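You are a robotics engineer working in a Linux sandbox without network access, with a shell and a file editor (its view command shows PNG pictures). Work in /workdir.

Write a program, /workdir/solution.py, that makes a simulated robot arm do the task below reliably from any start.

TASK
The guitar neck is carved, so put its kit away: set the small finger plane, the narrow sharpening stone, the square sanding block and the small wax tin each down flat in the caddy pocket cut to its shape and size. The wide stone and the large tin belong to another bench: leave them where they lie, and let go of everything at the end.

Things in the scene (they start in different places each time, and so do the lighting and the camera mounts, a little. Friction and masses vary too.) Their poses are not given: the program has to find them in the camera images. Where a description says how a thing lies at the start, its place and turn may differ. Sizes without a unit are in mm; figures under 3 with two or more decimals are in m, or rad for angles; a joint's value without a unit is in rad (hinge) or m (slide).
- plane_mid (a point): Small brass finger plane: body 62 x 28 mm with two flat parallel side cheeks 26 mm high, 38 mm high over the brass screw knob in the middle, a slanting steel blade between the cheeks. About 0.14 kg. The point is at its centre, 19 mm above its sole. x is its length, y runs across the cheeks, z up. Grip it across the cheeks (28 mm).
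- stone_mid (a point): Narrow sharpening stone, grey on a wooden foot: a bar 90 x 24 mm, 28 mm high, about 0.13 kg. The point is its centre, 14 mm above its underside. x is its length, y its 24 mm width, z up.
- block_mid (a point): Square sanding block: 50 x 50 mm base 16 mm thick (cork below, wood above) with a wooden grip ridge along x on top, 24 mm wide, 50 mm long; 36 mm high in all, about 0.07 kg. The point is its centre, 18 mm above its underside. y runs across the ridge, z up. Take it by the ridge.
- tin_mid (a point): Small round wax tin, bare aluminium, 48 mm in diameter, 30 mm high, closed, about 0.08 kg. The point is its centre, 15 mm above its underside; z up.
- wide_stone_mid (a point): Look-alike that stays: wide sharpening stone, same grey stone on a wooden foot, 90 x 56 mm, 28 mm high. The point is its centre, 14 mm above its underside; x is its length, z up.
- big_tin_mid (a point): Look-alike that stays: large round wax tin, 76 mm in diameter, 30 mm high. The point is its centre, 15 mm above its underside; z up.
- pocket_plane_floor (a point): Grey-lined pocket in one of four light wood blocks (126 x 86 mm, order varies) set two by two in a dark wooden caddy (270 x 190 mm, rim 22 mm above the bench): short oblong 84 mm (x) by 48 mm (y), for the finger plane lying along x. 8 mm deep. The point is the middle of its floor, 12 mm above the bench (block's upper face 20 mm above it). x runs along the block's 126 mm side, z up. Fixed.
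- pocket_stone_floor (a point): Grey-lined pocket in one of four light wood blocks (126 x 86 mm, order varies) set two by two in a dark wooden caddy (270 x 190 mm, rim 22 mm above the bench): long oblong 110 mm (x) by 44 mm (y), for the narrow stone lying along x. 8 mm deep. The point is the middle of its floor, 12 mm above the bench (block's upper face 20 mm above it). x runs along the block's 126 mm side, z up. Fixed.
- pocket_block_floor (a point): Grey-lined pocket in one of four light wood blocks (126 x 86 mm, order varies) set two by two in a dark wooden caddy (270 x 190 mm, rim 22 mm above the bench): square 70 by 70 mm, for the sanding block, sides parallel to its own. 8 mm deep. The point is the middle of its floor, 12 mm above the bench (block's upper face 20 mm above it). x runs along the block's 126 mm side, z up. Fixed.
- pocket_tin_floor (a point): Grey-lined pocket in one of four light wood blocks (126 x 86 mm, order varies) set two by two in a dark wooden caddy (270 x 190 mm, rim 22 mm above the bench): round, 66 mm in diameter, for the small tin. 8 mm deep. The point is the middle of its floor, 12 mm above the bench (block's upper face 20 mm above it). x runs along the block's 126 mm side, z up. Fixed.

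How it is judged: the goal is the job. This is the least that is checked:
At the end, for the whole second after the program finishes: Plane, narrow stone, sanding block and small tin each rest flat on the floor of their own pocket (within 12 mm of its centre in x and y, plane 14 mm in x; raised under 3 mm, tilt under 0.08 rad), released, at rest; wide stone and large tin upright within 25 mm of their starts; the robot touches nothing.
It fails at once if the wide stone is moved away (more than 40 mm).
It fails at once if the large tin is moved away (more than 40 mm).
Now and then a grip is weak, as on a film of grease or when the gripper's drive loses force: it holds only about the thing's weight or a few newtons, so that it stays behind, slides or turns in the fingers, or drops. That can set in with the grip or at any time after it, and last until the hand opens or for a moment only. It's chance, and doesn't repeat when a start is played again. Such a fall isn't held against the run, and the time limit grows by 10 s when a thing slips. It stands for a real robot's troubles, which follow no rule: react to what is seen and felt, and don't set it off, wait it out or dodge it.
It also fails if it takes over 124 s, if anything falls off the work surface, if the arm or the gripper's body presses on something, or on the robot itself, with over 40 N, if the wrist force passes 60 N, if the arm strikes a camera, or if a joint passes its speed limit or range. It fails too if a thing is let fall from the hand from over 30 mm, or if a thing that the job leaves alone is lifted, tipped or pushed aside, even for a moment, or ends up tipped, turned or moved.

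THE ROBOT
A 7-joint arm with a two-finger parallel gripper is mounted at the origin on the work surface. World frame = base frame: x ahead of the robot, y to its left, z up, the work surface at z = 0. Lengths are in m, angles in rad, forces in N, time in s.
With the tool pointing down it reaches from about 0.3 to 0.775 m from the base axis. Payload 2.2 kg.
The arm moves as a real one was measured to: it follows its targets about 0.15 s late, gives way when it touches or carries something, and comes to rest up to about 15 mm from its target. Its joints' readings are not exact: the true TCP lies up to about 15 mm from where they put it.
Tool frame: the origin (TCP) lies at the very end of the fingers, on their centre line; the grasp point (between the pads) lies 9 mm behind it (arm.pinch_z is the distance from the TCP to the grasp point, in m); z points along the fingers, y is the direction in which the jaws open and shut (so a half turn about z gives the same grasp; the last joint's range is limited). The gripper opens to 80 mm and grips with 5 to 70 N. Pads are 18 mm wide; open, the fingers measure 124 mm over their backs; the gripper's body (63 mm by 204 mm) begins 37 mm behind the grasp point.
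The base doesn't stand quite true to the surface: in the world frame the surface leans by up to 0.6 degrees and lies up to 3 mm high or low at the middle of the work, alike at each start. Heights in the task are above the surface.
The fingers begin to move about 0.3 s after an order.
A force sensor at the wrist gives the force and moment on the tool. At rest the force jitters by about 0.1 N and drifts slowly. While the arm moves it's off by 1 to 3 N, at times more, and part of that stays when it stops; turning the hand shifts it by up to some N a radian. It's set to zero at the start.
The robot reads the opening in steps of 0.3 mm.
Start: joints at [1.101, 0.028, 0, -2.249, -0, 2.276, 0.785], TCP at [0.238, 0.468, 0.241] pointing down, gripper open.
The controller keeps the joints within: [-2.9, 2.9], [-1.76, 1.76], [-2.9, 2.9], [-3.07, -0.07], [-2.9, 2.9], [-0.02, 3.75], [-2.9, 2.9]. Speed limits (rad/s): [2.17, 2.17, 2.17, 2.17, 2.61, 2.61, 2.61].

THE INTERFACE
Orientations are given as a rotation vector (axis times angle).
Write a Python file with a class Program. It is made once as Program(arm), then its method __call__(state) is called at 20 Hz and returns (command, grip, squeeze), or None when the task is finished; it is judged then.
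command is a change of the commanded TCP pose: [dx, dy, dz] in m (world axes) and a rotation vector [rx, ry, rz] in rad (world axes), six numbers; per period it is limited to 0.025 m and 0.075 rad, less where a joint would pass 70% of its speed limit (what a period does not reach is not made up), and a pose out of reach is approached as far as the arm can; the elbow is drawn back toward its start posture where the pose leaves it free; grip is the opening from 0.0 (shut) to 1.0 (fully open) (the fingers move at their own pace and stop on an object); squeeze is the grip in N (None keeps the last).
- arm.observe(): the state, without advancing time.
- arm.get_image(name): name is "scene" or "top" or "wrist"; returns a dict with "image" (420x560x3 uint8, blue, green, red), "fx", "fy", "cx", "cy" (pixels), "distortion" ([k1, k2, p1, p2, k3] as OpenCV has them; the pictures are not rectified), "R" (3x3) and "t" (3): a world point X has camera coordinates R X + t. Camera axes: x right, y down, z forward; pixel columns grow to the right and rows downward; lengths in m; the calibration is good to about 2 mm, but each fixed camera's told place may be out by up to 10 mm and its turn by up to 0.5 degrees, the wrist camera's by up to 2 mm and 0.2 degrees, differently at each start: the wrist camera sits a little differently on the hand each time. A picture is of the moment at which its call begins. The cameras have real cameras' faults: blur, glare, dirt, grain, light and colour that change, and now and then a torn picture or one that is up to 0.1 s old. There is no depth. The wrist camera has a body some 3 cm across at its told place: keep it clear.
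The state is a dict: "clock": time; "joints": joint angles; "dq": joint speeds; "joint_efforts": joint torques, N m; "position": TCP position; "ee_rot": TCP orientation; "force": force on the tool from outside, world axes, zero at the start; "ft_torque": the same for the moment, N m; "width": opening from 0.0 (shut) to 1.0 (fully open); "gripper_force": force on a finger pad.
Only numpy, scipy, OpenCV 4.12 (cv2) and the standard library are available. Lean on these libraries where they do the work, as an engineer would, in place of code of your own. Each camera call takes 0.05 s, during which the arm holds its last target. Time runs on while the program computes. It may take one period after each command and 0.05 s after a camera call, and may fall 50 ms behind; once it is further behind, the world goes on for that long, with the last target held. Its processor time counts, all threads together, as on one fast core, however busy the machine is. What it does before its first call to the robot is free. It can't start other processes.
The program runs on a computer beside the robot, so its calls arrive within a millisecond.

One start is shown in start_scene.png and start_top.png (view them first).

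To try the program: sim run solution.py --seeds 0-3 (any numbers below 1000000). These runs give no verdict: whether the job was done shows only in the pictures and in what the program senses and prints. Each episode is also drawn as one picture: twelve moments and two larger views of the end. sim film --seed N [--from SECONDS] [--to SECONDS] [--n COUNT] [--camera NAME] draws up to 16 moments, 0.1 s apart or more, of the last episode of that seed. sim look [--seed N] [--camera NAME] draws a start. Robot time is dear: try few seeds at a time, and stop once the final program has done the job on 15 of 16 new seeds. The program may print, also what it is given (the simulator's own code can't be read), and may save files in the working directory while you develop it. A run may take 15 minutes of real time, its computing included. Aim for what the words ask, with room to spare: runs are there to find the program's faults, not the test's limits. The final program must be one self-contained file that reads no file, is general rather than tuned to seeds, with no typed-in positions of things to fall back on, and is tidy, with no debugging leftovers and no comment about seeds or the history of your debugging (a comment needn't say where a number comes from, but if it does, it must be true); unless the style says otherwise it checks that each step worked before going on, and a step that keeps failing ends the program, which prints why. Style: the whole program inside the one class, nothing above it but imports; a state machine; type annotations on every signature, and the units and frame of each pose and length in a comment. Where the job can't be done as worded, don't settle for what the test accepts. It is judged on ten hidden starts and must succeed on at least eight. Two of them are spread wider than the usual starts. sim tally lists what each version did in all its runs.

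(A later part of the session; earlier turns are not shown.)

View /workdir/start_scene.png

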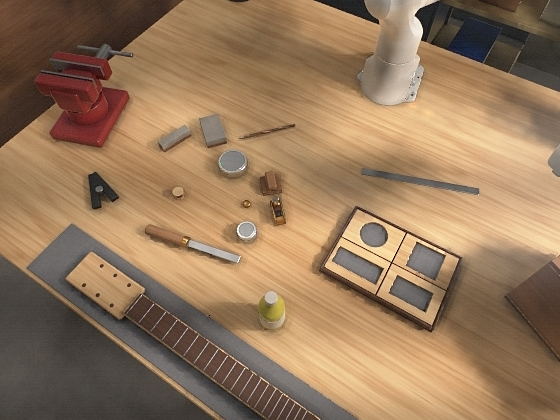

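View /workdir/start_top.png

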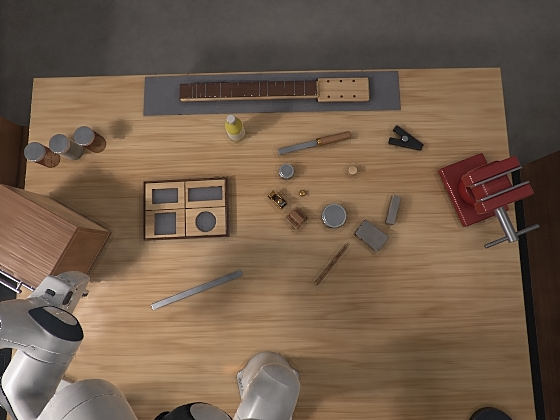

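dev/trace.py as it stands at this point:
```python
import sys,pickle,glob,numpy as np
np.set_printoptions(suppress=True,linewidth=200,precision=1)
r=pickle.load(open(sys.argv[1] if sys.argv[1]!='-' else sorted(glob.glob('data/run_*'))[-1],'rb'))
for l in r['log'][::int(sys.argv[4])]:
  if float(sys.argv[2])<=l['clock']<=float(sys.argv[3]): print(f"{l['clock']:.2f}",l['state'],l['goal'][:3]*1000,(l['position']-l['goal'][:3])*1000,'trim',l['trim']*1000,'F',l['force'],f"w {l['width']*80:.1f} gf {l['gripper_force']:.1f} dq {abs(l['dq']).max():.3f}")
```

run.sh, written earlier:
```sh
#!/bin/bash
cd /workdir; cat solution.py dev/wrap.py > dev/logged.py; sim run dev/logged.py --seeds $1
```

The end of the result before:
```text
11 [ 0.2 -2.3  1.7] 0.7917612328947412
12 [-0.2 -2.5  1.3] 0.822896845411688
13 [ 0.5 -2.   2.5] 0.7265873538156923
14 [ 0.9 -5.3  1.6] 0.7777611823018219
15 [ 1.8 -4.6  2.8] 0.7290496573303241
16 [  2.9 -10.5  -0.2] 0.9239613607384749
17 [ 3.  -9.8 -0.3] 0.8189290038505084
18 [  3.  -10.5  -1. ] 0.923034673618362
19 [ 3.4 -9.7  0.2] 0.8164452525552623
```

```bash
cd /workdir; dev/run.sh 3; python3 dev/show.py
```

View /workdir/m.png

```text
seed 3: ran (78.47 s, 1.62 s of it while the program computed)
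  peaks (forces smoothed over 0.04 s; joint_speed as a share of its limit): {'wrist_N': 3.94, 'joint_speed': 0.7}
  printed:
    the kit is put away
    data/run_1799221882369850263.pkl {'survey': 1, 'stone': 1, 'plane': 1, 'block': 1, 'tin': 1}
seed 3 drawn, picture: /workdir/pics/film_14_3.png
1 run
0.0 -> survey stone w=80.1 err=[ 0.7 -0.7  0.3  3.6 -1.8 -3.7] z=239.7 F=[0. 0. 0.]
8.5    find caddy [486.8 309.9   8.   91.2   0. ] 1.05
8.5 bottle [746.  26.]
8.5    find wide stone [444.1 -30.8   5.4  20.3   0. ] 1.75
8.5    find large tin [ 412.1 -151.7    3.7    2.7    0. ] 1.59
8.5    find tin [ 518.2 -180.     4.7   -3.4    0. ] 1.56
8.5    find stone [ 630.3 -321.9    2.    47.5    0. ] 1.56
8.5    find plane [542.7  79.2   4.8 249.    0. ] 0.94
8.5    find block [ 395.4 -351.     6.2  196.3    0. ] 1.16
8.5    grasp [0.829, 0.0, 0.23]
8.5 -> approach stone w=80.1 err=[  1.7  -2.7  -2.7 -10.3  -3.3  -2.1] z=322.1 F=[-0.1 -0.2 -0.2]
11.9    measure stone [ 632.3 -321.9    8.5   47.4    0. ] 1.26
13.2    measure stone [ 633.6 -320.6    6.9   47.5    0. ] 1.32
13.5 -> grasp stone w=42.0 err=[ -1.2   0.8  -2.8 -10.9   5.8  -2. ] z=71.1 F=[ 0.1 -0.3 -0.2]
15.7       in hand [  0.4   0.3 -13.7  -0.    2.1] best [  0.4   0.3 -13.7  -0.    2.1] 1.16
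15.7 -> lift stone w=23.5 err=[-1.1  0.7 -0.   1.6  2.1  0.2] z=21.2 F=[-0.2 -0.1  0. ]
17.0       in hand [  0.4   0.3 -13.7  -0.    2.1] best [  0.7   0.4 -13.2  -0.1   2.1] 1.14
17.0 -> carry stone w=23.5 err=[-0.5  0.3  3.3 -3.7 -7.5 -0.3] z=48.3 F=[-0.   0.1 -1.6]
20.9 -> lower stone w=23.5 err=[  5.1   2.5  -1.5  11.9 -15.7  -0.2] z=72.0 F=[ 0.   0.2 -1.5]
21.6       in hand [ -0.   -0.7 -15.7   0.5   1.5] best [ -0.   -0.7 -15.7   0.5   1.5] 1.02
21.6    caddy caddy [484.6 311.8   6.4  91.4   0. ] 0.93
24.7 -> release stone w=23.5 err=[ 3.   1.7 -7.6  4.8 -9.1  0.6] z=35.3 F=[-0.1 -0.4  2. ]
26.8    caddy caddy [484.4 312.    6.7  91.5   0. ] 0.99
26.8    measure stone [527.  247.2  19.5  90.7   0. ] 0.69
26.8    POCKET stone True [-1.8  3.1  0.8] -0.7
26.8    grasp [1.205, 0.0, 0.079]
26.8 -> approach plane w=41.7 err=[ 1.1  0.2  1.4  0.3 -7.2 -1.2] z=78.0 F=[ 0.   0.1 -0.2]
28.8    measure plane [541.6  82.3   7.2 248.5   0. ] 0.80
30.3    measure plane [542.   85.1   7.2 248.5   0. ] 0.81
30.6 -> grasp plane w=46.1 err=[ 0.9  2.2 -1.1 -2.   9.9 -5.8] z=68.1 F=[-0.  -0.5 -0.2]
32.8       in hand [ -0.4   0.4 -12.4 179.6  -0.6] best [ -0.4   0.4 -12.4 179.6  -0.6] 0.61
32.8 -> lift plane w=27.7 err=[-1.4 -0.3  0.8 -0.5 -0.3 -2. ] z=19.7 F=[-0.2  0.1 -0.3]
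34.0       in hand [ -0.4   0.4 -12.4 179.6  -0.6] best [ -0.6   0.5 -12.5 179.5  -0.6] 0.60
34.0 -> carry plane w=27.7 err=[ 1.9  0.   1.7 -0.7 -6.6 -7.1] z=49.3 F=[-0.   0.  -1.7]
36.5 -> lower plane w=27.7 err=[12.9  6.3 -4.6  1.   4.6  3.8] z=78.4 F=[ 0.2 -0.4 -1.2]
37.0       in hand [ -0.4   0.4 -12.4 179.6  -0.6] best [ -0.9   0.6 -12.8 179.6  -0.7] 0.64
37.0    caddy caddy [483.5 313.1   7.9  91.3   0. ] 0.79
39.0 -> release plane w=27.7 err=[-0.5 -0.4 -3.9  1.2  0.3 12.2] z=35.1 F=[-1.1 -0.9  3.5]
41.1    caddy caddy [483.3 313.1   8.4  91.2   0. ] 0.88
41.1    measure plane [527.1 378.8  24.7 270.5   0. ] 0.78
41.1    POCKET plane True [ 0.9 -1.1  4.2] -0.7
41.1    grasp [0.285, 0.0, 0.383]
41.1 -> approach block w=45.8 err=[ 0.9  0.4  1.2  0.3 -4.2 -0.2] z=79.8 F=[-0.3  0.1  0. ]
45.0    measure block [ 396.4 -353.8    5.2  195.7    0. ] 0.91
46.3    measure block [ 397.7 -353.6    3.1  195.7    0. ] 0.90
46.6 -> grasp block w=42.0 err=[-1.4  1.7 -1.4 -5.1  2.9  4. ] z=66.4 F=[-0.1 -0.3 -0.1]
48.7       in hand [  0.3  -0.  -21.8 180.    2.9] best [  0.3  -0.  -21.8 180.    2.9] 0.86
48.7 -> lift block w=23.5 err=[-0.5  0.7  0.6  1.7  0.9 -1.8] z=23.8 F=[-0.3  0.4  0.9]
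49.9       in hand [  0.3  -0.  -21.8 180.    2.9] best [  0.2  -0.1 -22.1 179.9   2.9] 0.82
49.9 -> carry block w=23.5 err=[ 1.7 -0.7  1.6 -1.1 -8.3  2.3] z=53.4 F=[ 0.1 -0.2 -0.8]
54.8 -> lower block w=23.5 err=[ 9.5  2.2 -2.1 -4.5  0.6 -6.4] z=78.4 F=[ 0.3  1.2 -0.5]
55.2       in hand [  0.3  -0.  -21.8 180.    2.9] best [  1.4   0.5 -20.7 179.6   3.1] 0.92
55.2    caddy caddy [484.8 310.3   7.8  91.4   0. ] 0.76
57.3 -> release block w=23.5 err=[-0.3 -0.5 -3.6 -0.3 -0.9 -0.2] z=41.4 F=[-2.4 -1.8  7.1]
59.3    caddy caddy [484.6 310.7   8.1  91.4   0. ] 0.82
59.3    measure block [441.4 374.7  24.1 181.7   0. ] 0.85
59.3    POCKET block True [ 1.1 -2.4  4. ] 0.3
59.3    grasp [1.538, 0.0, 0.189]
59.3 -> approach tin w=41.7 err=[ 2.1  1.2  1.1 -0.3 -7.1 -2.3] z=79.7 F=[ 0.  -0.1 -0.1]
63.0    measure tin [ 518.1 -180.8    5.5   -0.3    0. ] 1.04
64.4    measure tin [ 518.8 -177.1    6.6    2.4    0. ] 1.02
64.6 -> grasp tin w=66.1 err=[-1.5  3.1 -1.5 -4.3 -1.3 -1.7] z=66.9 F=[ 0.  -0.2  0.1]
66.8       in hand [ -1.7  -0.4 -16.6  -0.    3.1] best [ -1.7  -0.4 -16.6  -0.6   3.1] 0.96
66.8 -> lift tin w=47.1 err=[-0.9  0.3  0.2 -1.8  5.2 -8.1] z=20.7 F=[-0.5  0.4  0.8]
68.1       in hand [ -1.7  -0.4 -16.6  -0.    3.1] best [ -1.9  -0.4 -16.8  -0.6   3. ] 0.93
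68.1 -> carry tin w=47.1 err=[ 1.2 -0.7  1.9 -1.6 -7.9  0.5] z=49.4 F=[-0.1  0.2 -1. ]
71.3 -> lower tin w=47.1 err=[-2.6 -2.7 -3.7  2.9 -6.6  7.3] z=81.8 F=[-0.4  0.6 -1.3]
71.8       in hand [ -1.7  -0.4 -16.6  -0.    3.1] best [ -2.   -0.4 -17.1   0.3   2.6] 0.93
71.8    caddy caddy [483.6 312.1   7.1  91.4   0. ] 0.73
74.3 -> release tin w=47.1 err=[-0.2  0.4 -4.1  3.5  0.6 -3.5] z=35.1 F=[-1.8 -1.4  7. ]
76.4    caddy caddy [483.5 312.2   6.6  91.5   0. ] 0.83
76.4    measure tin [442.1 247.1  18.2  94.6   0. ] 0.68
76.4    POCKET tin True [-0.  -0.9 -0.4] 3.1
76.4 -> finish tin w=65.2 err=[ 1.5  1.1  0.6  0.4 -4.9 -4.5] z=79.7 F=[-0.   0.1  0. ]
77.1 -> end tin w=65.2 err=[-1.5  0.4  8.4 -0.9  6.2 -7.6] z=148.2 F=[0.2 0.7 0.8]
```

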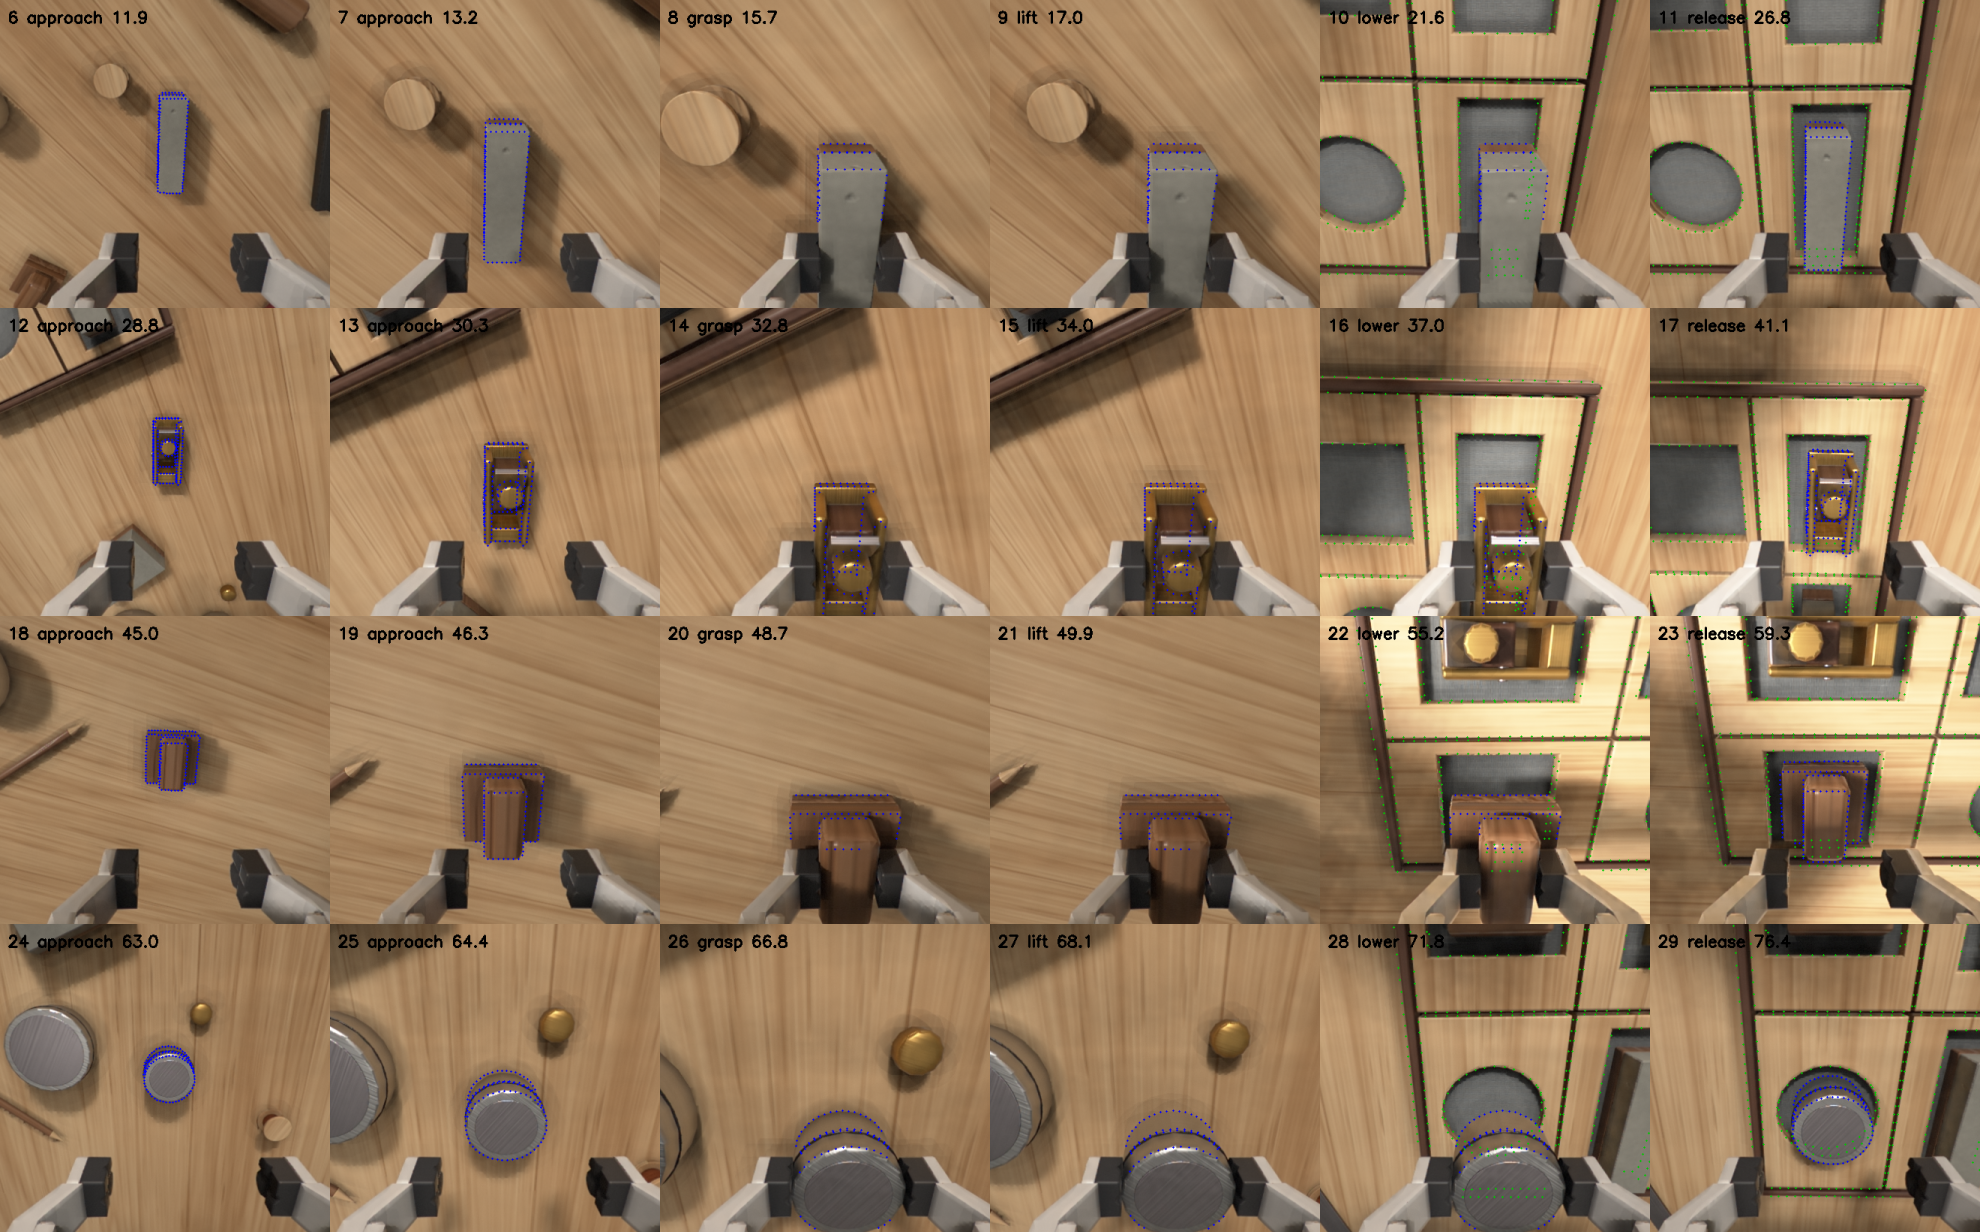

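```bash
cd /workdir; python3 dev/trace.py - 21.5 27.5 2 | cut -c1-150;python3 dev/trace.py - 13.4 17 3 | cut -c1-150; python3 - <<'E'
import pickle,glob,numpy as np
L=pickle.load(open(sorted(glob.glob('data/run_*'))[-1],'rb'))['log']
lim=np.array([2.17]*4+[2.61]*3)
for l in L:
    r=abs(l['dq'])/lim
    if r.max()>.58: print(round(l['clock'],2),l['state'],r.argmax(),r.max().round(2),l['joints'].round(2))
print(np.array([l['joints'] for l in L]).min(0),np.array([l['joints'] for l in L]).max(0))
E
```

View /workdir/pics/film_14_3.png

```text
21.53 lower [532.5 246.5  70.5] [-2.1 -2.2  0.6] trim [  5.7   1.3   2.2  10.5 -16.7 -21.2] F [-0.3  0.  -1.7] w 23.5 gf 30.0 dq 0.042
21.68 lower [532.3 246.6  69.2] [-1.1 -1.6  1.5] trim [  6.    1.6   2.2  12.7 -17.2 -23.1] F [-0.1  0.  -1.5] w 23.5 gf 30.0 dq 0.050
21.78 lower [531.7 247.1  65.4] [-0.1 -1.6  5.1] trim [  6.2   1.8   2.2  14.4 -17.5 -24.5] F [-0.1  0.  -1.6] w 23.5 gf 30.0 dq 0.058
21.88 lower [530.9 247.7  60.4] [ 2.2 -1.1  9.9] trim [  6.1   1.8   2.   15.3 -16.9 -25.2] F [ 0.1  0.1 -1.4] w 23.5 gf 30.0 dq 0.163
21.98 lower [530.2 248.3  55.3] [ 4.9 -0.  13.1] trim [  5.6   1.7   1.6  14.6 -14.6 -25. ] F [ 0.1  0.1 -1.3] w 23.5 gf 30.0 dq 0.180
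22.08 lower [529.6 248.7  51.5] [ 5.5  0.4 12. ] trim [  4.9   1.4   1.   12.9 -11.5 -24. ] F [ 0.3  0.1 -1.5] w 23.5 gf 30.0 dq 0.122
22.18 lower [529.4 248.9  50.2] [4.4 0.6 7. ] trim [  4.2   1.2   0.6  11.   -8.8 -22.5] F [-0.3 -0.3 -1.6] w 23.5 gf 30.0 dq 0.121
22.28 lower [529.4 248.9  50.2] [3.  0.7 1.5] trim [  3.7   1.    0.5   9.1  -6.5 -21. ] F [-0.4  0.3 -1.9] w 23.5 gf 30.0 dq 0.085
22.38 lower [529.4 248.9  50.2] [ 2.4  0.8 -1.2] trim [  3.3   0.9   0.7   7.4  -4.7 -19.5] F [-0.5  0.2 -2.1] w 23.5 gf 30.0 dq 0.035
22.48 lower [529.4 248.9  50.2] [ 2.9  1.1 -1.2] trim [  2.8   0.7   0.9   5.8  -2.8 -17.9] F [-0.3  0.  -1.3] w 23.5 gf 30.0 dq 0.029
22.58 lower [529.4 248.9  50.2] [ 3.5  1.5 -0.8] trim [  2.2   0.4   1.    4.2  -0.7 -16.2] F [ 0.1 -0.  -1.5] w 23.5 gf 30.0 dq 0.029
22.68 lower [529.4 248.9  50.2] [ 3.4  1.6 -0.8] trim [  1.5   0.2   1.2   2.7   1.5 -14.5] F [-0.2 -0.1 -1.5] w 23.5 gf 30.0 dq 0.029
22.78 lower [529.4 248.9  50.2] [ 3.4  1.6 -0.8] trim [  0.9  -0.1   1.3   1.3   3.8 -12.7] F [ 0.  -0.  -1.5] w 23.5 gf 30.0 dq 0.027
22.88 lower [529.4 248.9  50.2] [ 3.3  1.7 -0.9] trim [  0.3  -0.4   1.5   0.    6.  -10.8] F [-0.1  0.  -1.6] w 23.5 gf 30.0 dq 0.025
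22.98 lower [529.4 248.9  50.2] [ 3.3  1.7 -0.9] trim [-0.3 -0.7  1.7 -1.1  8.3 -8.8] F [ 0.1  0.1 -1.6] w 23.5 gf 30.0 dq 0.022
23.08 lower [529.4 248.9  50.2] [ 3.3  1.7 -1. ] trim [-0.8 -1.1  1.8 -2.2 10.7 -6.7] F [ 0.   0.1 -1.6] w 23.5 gf 30.0 dq 0.019
23.18 lower [529.4 248.9  50.2] [ 3.2  1.7 -1. ] trim [-1.4 -1.4  2.  -3.2 13.  -4.5] F [ 0.1  0.1 -1.4] w 23.5 gf 30.0 dq 0.018
23.28 lower [529.4 248.9  50.2] [ 3.2  1.7 -1.1] trim [-2.  -1.7  2.2 -4.2 15.3 -2.3] F [ 0.1  0.1 -1.6] w 23.5 gf 30.0 dq 0.017
23.38 lower [529.4 248.9  50.2] [ 3.2  1.7 -1.1] trim [-2.6 -2.   2.4 -5.1 17.7  0.1] F [ 0.2  0.  -1.6] w 23.5 gf 30.0 dq 0.015
23.48 lower [529.4 248.9  48.4] [3.2 1.7 0.7] trim [-3.2 -2.3  2.4 -6.  20.   2.5] F [ 0.1  0.1 -1.7] w 23.5 gf 30.0 dq 0.013
23.58 lower [529.4 248.9  46.6] [3.2 1.7 2.4] trim [-3.7 -2.6  2.4 -6.8 22.4  5.1] F [ 0.1 -0.  -1.7] w 23.5 gf 30.0 dq 0.014
23.68 lower [529.4 248.9  44.8] [3.1 1.6 4.1] trim [-4.3 -2.9  2.4 -7.5 24.7  7.6] F [ 0.1  0.1 -1.5] w 23.5 gf 30.0 dq 0.024
23.78 lower [529.4 248.9  43. ] [2.6 1.2 5. ] trim [-4.8 -3.1  2.4 -8.2 26.8  9.8] F [-0.1  0.2 -1.5] w 23.5 gf 30.0 dq 0.033
23.88 lower [529.4 248.9  41.2] [1.7 0.7 4.9] trim [-5.1 -3.3  2.4 -8.6 28.5 11.7] F [ 0.2  0.5 -1.3] w 23.5 gf 30.0 dq 0.035
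23.98 lower [529.4 248.9  39.4] [0.8 0.2 4.6] trim [-5.3 -3.3  2.4 -8.8 29.5 13.1] F [-0.1 -0.1 -1.7] w 23.5 gf 30.0 dq 0.036
24.08 lower [529.4 248.9  37.6] [-0.1 -0.3  4.4] trim [-5.3 -3.3  2.4 -8.7 29.9 14.2] F [ 0.3  0.4 -1.7] w 23.5 gf 30.0 dq 0.030
24.18 lower [529.4 248.9  35.8] [-0.8 -0.7  4.5] trim [-5.2 -3.2  2.4 -8.5 29.8 15. ] F [-0.1  0.2 -1.7] w 23.5 gf 30.0 dq 0.026
24.28 lower [529.4 248.9  34. ] [-1.5 -1.   4.8] trim [-5.  -3.   2.4 -8.  29.3 15.6] F [ 0.1  0.2 -1.6] w 23.5 gf 30.0 dq 0.026
24.38 lower [529.4 248.9  32.2] [-2.2 -1.3  5. ] trim [-4.6 -2.8  2.4 -7.4 28.3 16. ] F [-0.   0.4 -1.5] w 23.5 gf 30.0 dq 0.027
24.48 lower [529.4 248.9  30.4] [-3.  -1.7  5.3] trim [-4.1 -2.5  2.4 -6.5 26.9 16.3] F [-0.3 -0.2 -0.7] w 23.5 gf 30.0 dq 0.026
24.58 lower [529.4 248.9  28.6] [-2.9 -1.7  6.8] trim [-3.6 -2.2  2.4 -5.6 25.3 16.5] F [-0.3 -0.2  1.1] w 23.5 gf 30.0 dq 0.019
24.68 release [529.4 248.9  27.7] [-3.  -1.7  7.6] trim [-3.3 -2.   2.4 -5.2 24.5 16.5] F [-0.1 -0.4  2. ] w 23.5 gf 30.0 dq 0.015
24.78 release [529.4 248.9  27.7] [-3.  -1.8  7.5] trim [-3.3 -2.   2.4 -5.2 24.5 16.5] F [-0.9 -0.6  3.6] w 23.5 gf 30.0 dq 0.015
24.88 release [529.4 248.9  27.7] [-2.9 -1.8  7.5] trim [-3.3 -2.   2.4 -5.2 24.5 16.5] F [-0.9 -0.6  3.5] w 23.5 gf 30.0 dq 0.013
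24.98 release [529.4 248.9  27.7] [-2.9 -1.8  7.5] trim [-3.3 -2.   2.4 -5.2 24.5 16.5] F [-0.9 -0.6  3.5] w 23.5 gf 30.0 dq 0.013
25.08 release [529.4 248.9  27.7] [-3.5 -1.9  6.2] trim [-3.3 -2.   2.4 -5.2 24.5 16.5] F [-0.1  0.1 -0.2] w 29.9 gf 0.0 dq 0.044
25.18 release [529.4 248.9  27.7] [-4.  -2.   4.2] trim [-3.3 -2.   2.4 -5.2 24.5 16.5] F [ 0.3  0.1 -0.1] w 38.8 gf 0.0 dq 0.039
25.28 release [529.4 248.9  27.7] [-3.7 -1.9  3.3] trim [-3.3 -2.   2.4 -5.2 24.5 16.5] F [ 0.1  0.2 -0.4] w 41.3 gf 0.0 dq 0.017
25.38 release [529.4 248.9  27.7] [-3.3 -1.7  3.5] trim [-3.3 -2.   2.4 -5.2 24.5 16.5] F [ 0.2  0.1 -0.1] w 41.3 gf 0.0 dq 0.012
25.48 release [529.4 248.9  28.6] [-3.  -1.7  2.7] trim [-2.7 -1.7  1.8 -3.9 22.2 16.5] F [-0.  -0.1 -0.1] w 41.7 gf 0.0 dq 0.010
25.58 release [529.4 248.9  31.4] [-3.  -1.6 -0.1] trim [-2.2 -1.4  1.1 -2.6 19.8 16.6] F [-0.1  0.1 -0.2] w 41.7 gf 0.0 dq 0.010
25.68 release [529.4 248.9  35.7] [-2.9 -1.5 -4.3] trim [-1.7 -1.2  0.6 -1.4 17.5 16.6] F [-0.1 -0.1 -0. ] w 41.7 gf 0.0 dq 0.012
25.78 release [529.4 248.9  41.4] [-2.4 -1.4 -9.7] trim [-1.2 -0.9  0.4 -0.2 15.3 16.5] F [-0.1  0.1 -0. ] w 41.7 gf 0.0 dq 0.015
25.88 release [529.4 248.9  47.9] [ -1.7  -1.1 -15.4] trim [-0.9 -0.7  0.8  0.7 13.3 16.5] F [-0.1 -0.1 -0.1] w 41.7 gf 0.0 dq 0.023
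25.98 release [529.4 248.9  54.8] [ -0.6  -0.6 -19.5] trim [-0.7 -0.6  1.8  1.3 11.8 16.4] F [-0.  -0.2 -1.3] w 41.7 gf 0.0 dq 0.080
26.08 release [529.4 248.9  61.6] [  0.8  -0.1 -20.4] trim [-0.8 -0.5  3.   1.5 10.7 16.2] F [-0.8  0.6 -1.5] w 41.7 gf 0.0 dq 0.144
26.18 release [529.4 248.9  67.7] [  2.2   0.4 -18.2] trim [-1.1 -0.6  4.   1.6  9.9 16.1] F [ 0.4  0.5 -0.3] w 41.7 gf 0.0 dq 0.182
26.28 release [529.4 248.9  72.7] [  3.3   0.8 -14. ] trim [-1.7 -0.7  4.6  1.5  9.3 15.9] F [ 0.2  0.3 -0.1] w 41.7 gf 0.0 dq 0.182
26.38 release [529.4 248.9  76.3] [ 3.6  1.1 -9.4] trim [-2.3 -0.9  4.8  1.5  8.5 15.8] F [ 0.9 -0.4 -0.2] w 41.7 gf 0.0 dq 0.159
26.48 release [529.4 248.9  78.2] [ 2.8  1.  -5.3] trim [-2.9 -1.1  4.9  1.5  7.6 15.6] F [ 0.2 -0.1 -0. ] w 41.7 gf 0.0 dq 0.125
26.58 release [529.4 248.9  78.4] [ 1.5  0.6 -1.9] trim [-3.2 -1.2  4.8  1.4  6.7 15.4] F [-0.3 -0.   0.3] w 41.7 gf 0.0 dq 0.086
26.68 release [529.4 248.9  78.4] [ 0.3  0.3 -0.3] trim [-3.3 -1.3  4.8  1.3  5.6 15.3] F [-0.   0.1 -0. ] w 41.7 gf 0.0 dq 0.044
26.78 release [529.4 248.9  78.4] [-0.7 -0.1 -0.2] trim [-3.2 -1.3  4.8  1.3  4.5 15.1] F [ 0.1  0.1 -0.2] w 41.7 gf 0.0 dq 0.022
26.93 approach [529.4 248.9  82.3] [-1.4 -0.3 -4.5] trim [-3.  -1.2  4.9  1.4  3.1 14.9] F [ 0.1 -0.  -0.3] w 41.7 gf 0.0 dq 0.001
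27.03 approach [529.4 248.9  93.2] [ -1.4  -0.2 -15.3] trim [-2.9 -1.2  5.   1.5  2.4 14.7] F [-0.  -0.2 -0.6] w 41.7 gf 0.0 dq 0.010
27.13 approach [529.4 248.9 108.9] [ -0.4   0.1 -28.4] trim [-2.9 -1.2  5.   1.5  2.4 14.7] F [-0.4 -0.1 -1.2] w 41.7 gf 0.0 dq 0.091
27.23 approach [529.4 248.9 126.3] [  0.9   0.7 -37.3] trim [-2.9 -1.2  5.   1.5  2.4 14.7] F [-0.1  0.5 -1.8] w 43.6 gf 0.0 dq 0.241
27.33 approach [529.4 248.9 142. ] [  1.9   1.  -37.3] trim [-2.9 -1.2  5.   1.5  2.4 14.7] F [-0.1  0.2 -1.2] w 45.8 gf 0.0 dq 0.373
27.43 approach [529.4 248.9 152.9] [  2.3   0.9 -28. ] trim [-2.9 -1.2  5.   1.5  2.4 14.7] F [-0.1 -0.  -0.7] w 46.1 gf 0.0 dq 0.415
13.53 grasp [ 633.6 -320.6   67.9] [ 1.3 -0.3  3.1] trim [  1.8  -1.3   1.2 -14.3   7.8 -25.5] F [-0.3 -0.2 -0.5] w 42.0 gf 0.0 dq 0.060
13.68 grasp [ 633.6 -320.6   64.8] [1.6 0.8 5.4] trim [  1.4  -1.4   0.6 -16.7   8.8 -25.6] F [ 0.1  0.1 -0.2] w 42.0 gf 0.0 dq 0.037
13.83 grasp [ 633.6 -320.6   59.5] [1.5 0.4 8.8] trim [  1.   -1.6   0.1 -18.3   9.4 -25.3] F [ 0.2 -0.1  0.3] w 42.0 gf 0.0 dq 0.038
13.98 grasp [ 633.6 -320.6   52.5] [ 0.8  0.2 10.5] trim [  0.7  -1.6  -0.4 -19.1   9.8 -25.1] F [-0.5  0.1  0.1] w 42.0 gf 0.0 dq 0.072
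14.13 grasp [ 633.6 -320.6   44.7] [ 0.1  0.4 10.7] trim [  0.6  -1.7  -0.6 -19.5   9.7 -25.1] F [-0.7  0.2 -0. ] w 42.0 gf 0.0 dq 0.089
14.28 grasp [ 633.6 -320.6   36.8] [-0.8  0.5 10.2] trim [  0.7  -1.8  -0.6 -19.5   9.4 -25.5] F [ 0.2  0.1 -0.2] w 42.0 gf 0.0 dq 0.092
14.43 grasp [ 633.6 -320.6   29.8] [-1.4  0.5  9.3] trim [  1.1  -2.   -0.5 -19.4   9.2 -25.9] F [ 0.1  0.3 -0.2] w 42.0 gf 0.0 dq 0.091
14.58 grasp [ 633.6 -320.6   24.5] [-1.3  0.3  7.6] trim [  1.4  -2.1  -0.5 -19.2   9.1 -26.2] F [-0.  -0.3 -0. ] w 42.0 gf 0.0 dq 0.094
14.73 grasp [ 633.6 -320.6   21.5] [-0.8  0.2  4.8] trim [  1.7  -2.1  -0.5 -18.9   9.  -26.4] F [-0.3  0.2  0. ] w 42.0 gf 0.0 dq 0.081
14.88 grasp [ 633.6 -320.6   20.9] [-0.2 -0.1  1.4] trim [  1.8  -2.1  -0.6 -18.6   9.  -26.5] F [-0.3 -0.1 -0.1] w 42.0 gf 0.0 dq 0.051
15.03 grasp [ 633.6 -320.6   20.9] [ 0.4 -0.4 -0. ] trim [  1.8  -2.1  -0.6 -18.3   9.1 -26.5] F [-0.2 -0.2 -0.5] w 42.0 gf 0.0 dq 0.020
15.18 grasp [ 633.6 -320.6   20.9] [ 1.  -0.6  0.3] trim [  1.8  -2.1  -0.6 -18.3   9.1 -26.5] F [-0. -0.  0.] w 42.0 gf 0.0 dq 0.011
15.33 grasp [ 633.6 -320.6   20.9] [ 1.  -0.7  0.4] trim [  1.8  -2.1  -0.6 -18.3   9.1 -26.5] F [-0.1 -0.1 -0.2] w 42.0 gf 0.0 dq 0.010
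15.48 grasp [ 633.6 -320.6   20.9] [ 1.  -0.7  0.4] trim [  1.8  -2.1  -0.6 -18.3   9.1 -26.5] F [-0.1 -0.1 -0.1] w 31.2 gf 0.0 dq 0.010
15.63 grasp [ 633.6 -320.6   20.9] [ 1.1 -0.7  0.4] trim [  1.8  -2.1  -0.6 -18.3   9.1 -26.5] F [-0.1 -0.  -0. ] w 23.5 gf 30.0 dq 0.009
15.83 lift [ 633.6 -320.6   22.2] [ 1.1 -0.7 -0.9] trim [  1.6  -2.   -0.6 -18.    9.5 -26.5] F [-0.2  0.   0.2] w 23.5 gf 30.0 dq 0.007
15.98 lift [ 633.6 -320.6   28.4] [ 1.1 -0.7 -7.1] trim [  1.3  -1.8  -0.7 -17.6  10.  -26.4] F [-0.2 -0.2 -0.9] w 23.5 gf 30.0 dq 0.005
16.13 lift [ 633.6 -320.6   37.5] [  1.6  -0.7 -15.7] trim [  0.9  -1.6  -0.  -17.1  10.8 -26.4] F [-0.2 -0.1 -2. ] w 23.5 gf 30.0 dq 0.018
16.28 lift [ 633.6 -320.6   45.9] [  2.7  -1.1 -20.3] trim [  0.3  -1.3   2.  -16.4  12.  -26.5] F [ 0.1 -0.2 -2. ] w 23.5 gf 30.0 dq 0.081
16.43 lift [ 633.6 -320.6   50.6] [  3.8  -1.7 -14.2] trim [ -0.6  -0.9   4.1 -15.5  13.2 -26.7] F [-0.6 -0.  -1.5] w 23.5 gf 30.0 dq 0.148
16.58 lift [ 633.6 -320.6   50.9] [ 4.4 -2.1 -3.3] trim [ -1.8  -0.4   5.1 -15.   13.9 -26.8] F [-0.1  0.1 -0.9] w 23.5 gf 30.0 dq 0.113
16.73 lift [ 633.6 -320.6   50.9] [ 3.3 -1.7 -0.1] trim [ -2.8   0.1   5.2 -15.1  13.8 -26.8] F [ 0.2 -0.3 -1.3] w 23.5 gf 30.0 dq 0.044
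16.88 lift [ 633.6 -320.6   50.9] [ 1.2 -0.7 -2.1] trim [ -3.3   0.4   5.6 -15.7  12.7 -26.9] F [-0.2  0.2 -2.1] w 23.5 gf 30.0 dq 0.029
10.48 approach 6 0.61 [-0.02 -0.07 -0.07 -2.34  0.1   2.58  0.52]
10.53 approach 6 0.65 [-0.03 -0.04 -0.09 -2.32  0.12  2.57  0.44]
10.58 approach 6 0.66 [-0.05 -0.01 -0.11 -2.3   0.15  2.56  0.35]
10.63 approach 6 0.66 [-0.07  0.02 -0.12 -2.27  0.17  2.54  0.26]
10.68 approach 6 0.65 [-0.09  0.06 -0.13 -2.23  0.19  2.51  0.18]
10.73 approach 6 0.62 [-0.11  0.1  -0.14 -2.19  0.2   2.49  0.1 ]
10.78 approach 6 0.59 [-0.14  0.15 -0.15 -2.15  0.21  2.46  0.02]
60.89 approach 6 0.61 [ 0.51  0.2  -0.   -2.27 -0.    2.45  0.98]
60.94 approach 6 0.65 [ 0.48  0.18 -0.01 -2.29 -0.    2.46  0.9 ]
60.99 approach 6 0.68 [ 0.46  0.17 -0.02 -2.31  0.    2.46  0.81]
61.04 approach 6 0.69 [ 0.43  0.15 -0.03 -2.33  0.01  2.47  0.73]
61.09 approach 6 0.7 [ 0.4   0.14 -0.05 -2.35  0.01  2.48  0.63]
61.14 approach 6 0.7 [ 0.38  0.13 -0.06 -2.37  0.01  2.48  0.54]
61.19 approach 6 0.7 [ 0.35  0.12 -0.07 -2.38  0.01  2.49  0.45]
61.24 approach 6 0.7 [ 0.33  0.11 -0.09 -2.4   0.01  2.49  0.36]
61.29 approach 6 0.7 [ 0.3   0.1  -0.1  -2.4   0.01  2.49  0.27]
61.34 approach 6 0.7 [ 0.28  0.1  -0.12 -2.41  0.01  2.49  0.18]
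61.39 approach 6 0.7 [ 0.26  0.09 -0.13 -2.41  0.02  2.5   0.09]
61.44 approach 6 0.7 [ 0.24  0.09 -0.15 -2.41  0.02  2.5  -0.  ]
61.49 approach 6 0.7 [ 0.21  0.09 -0.16 -2.41  0.02  2.5  -0.1 ]
61.54 approach 6 0.7 [ 0.19  0.09 -0.18 -2.41  0.03  2.5  -0.19]
61.59 approach 6 0.7 [ 0.17  0.09 -0.19 -2.41  0.03  2.5  -0.28]
61.64 approach 6 0.68 [ 0.14  0.09 -0.2  -2.41  0.04  2.5  -0.37]
61.69 approach 6 0.65 [ 0.11  0.1  -0.21 -2.4   0.04  2.5  -0.46]
61.74 approach 6 0.62 [ 0.09  0.1  -0.22 -2.4   0.04  2.5  -0.54]
[-0.65756994 -0.66570293 -0.81282437 -2.82967902 -0.38392122  2.19287384
 -1.14378043] [ 1.10090375  0.9057226   0.32849018 -1.47897411  0.36167562  2.86382627
  1.61373548]
```

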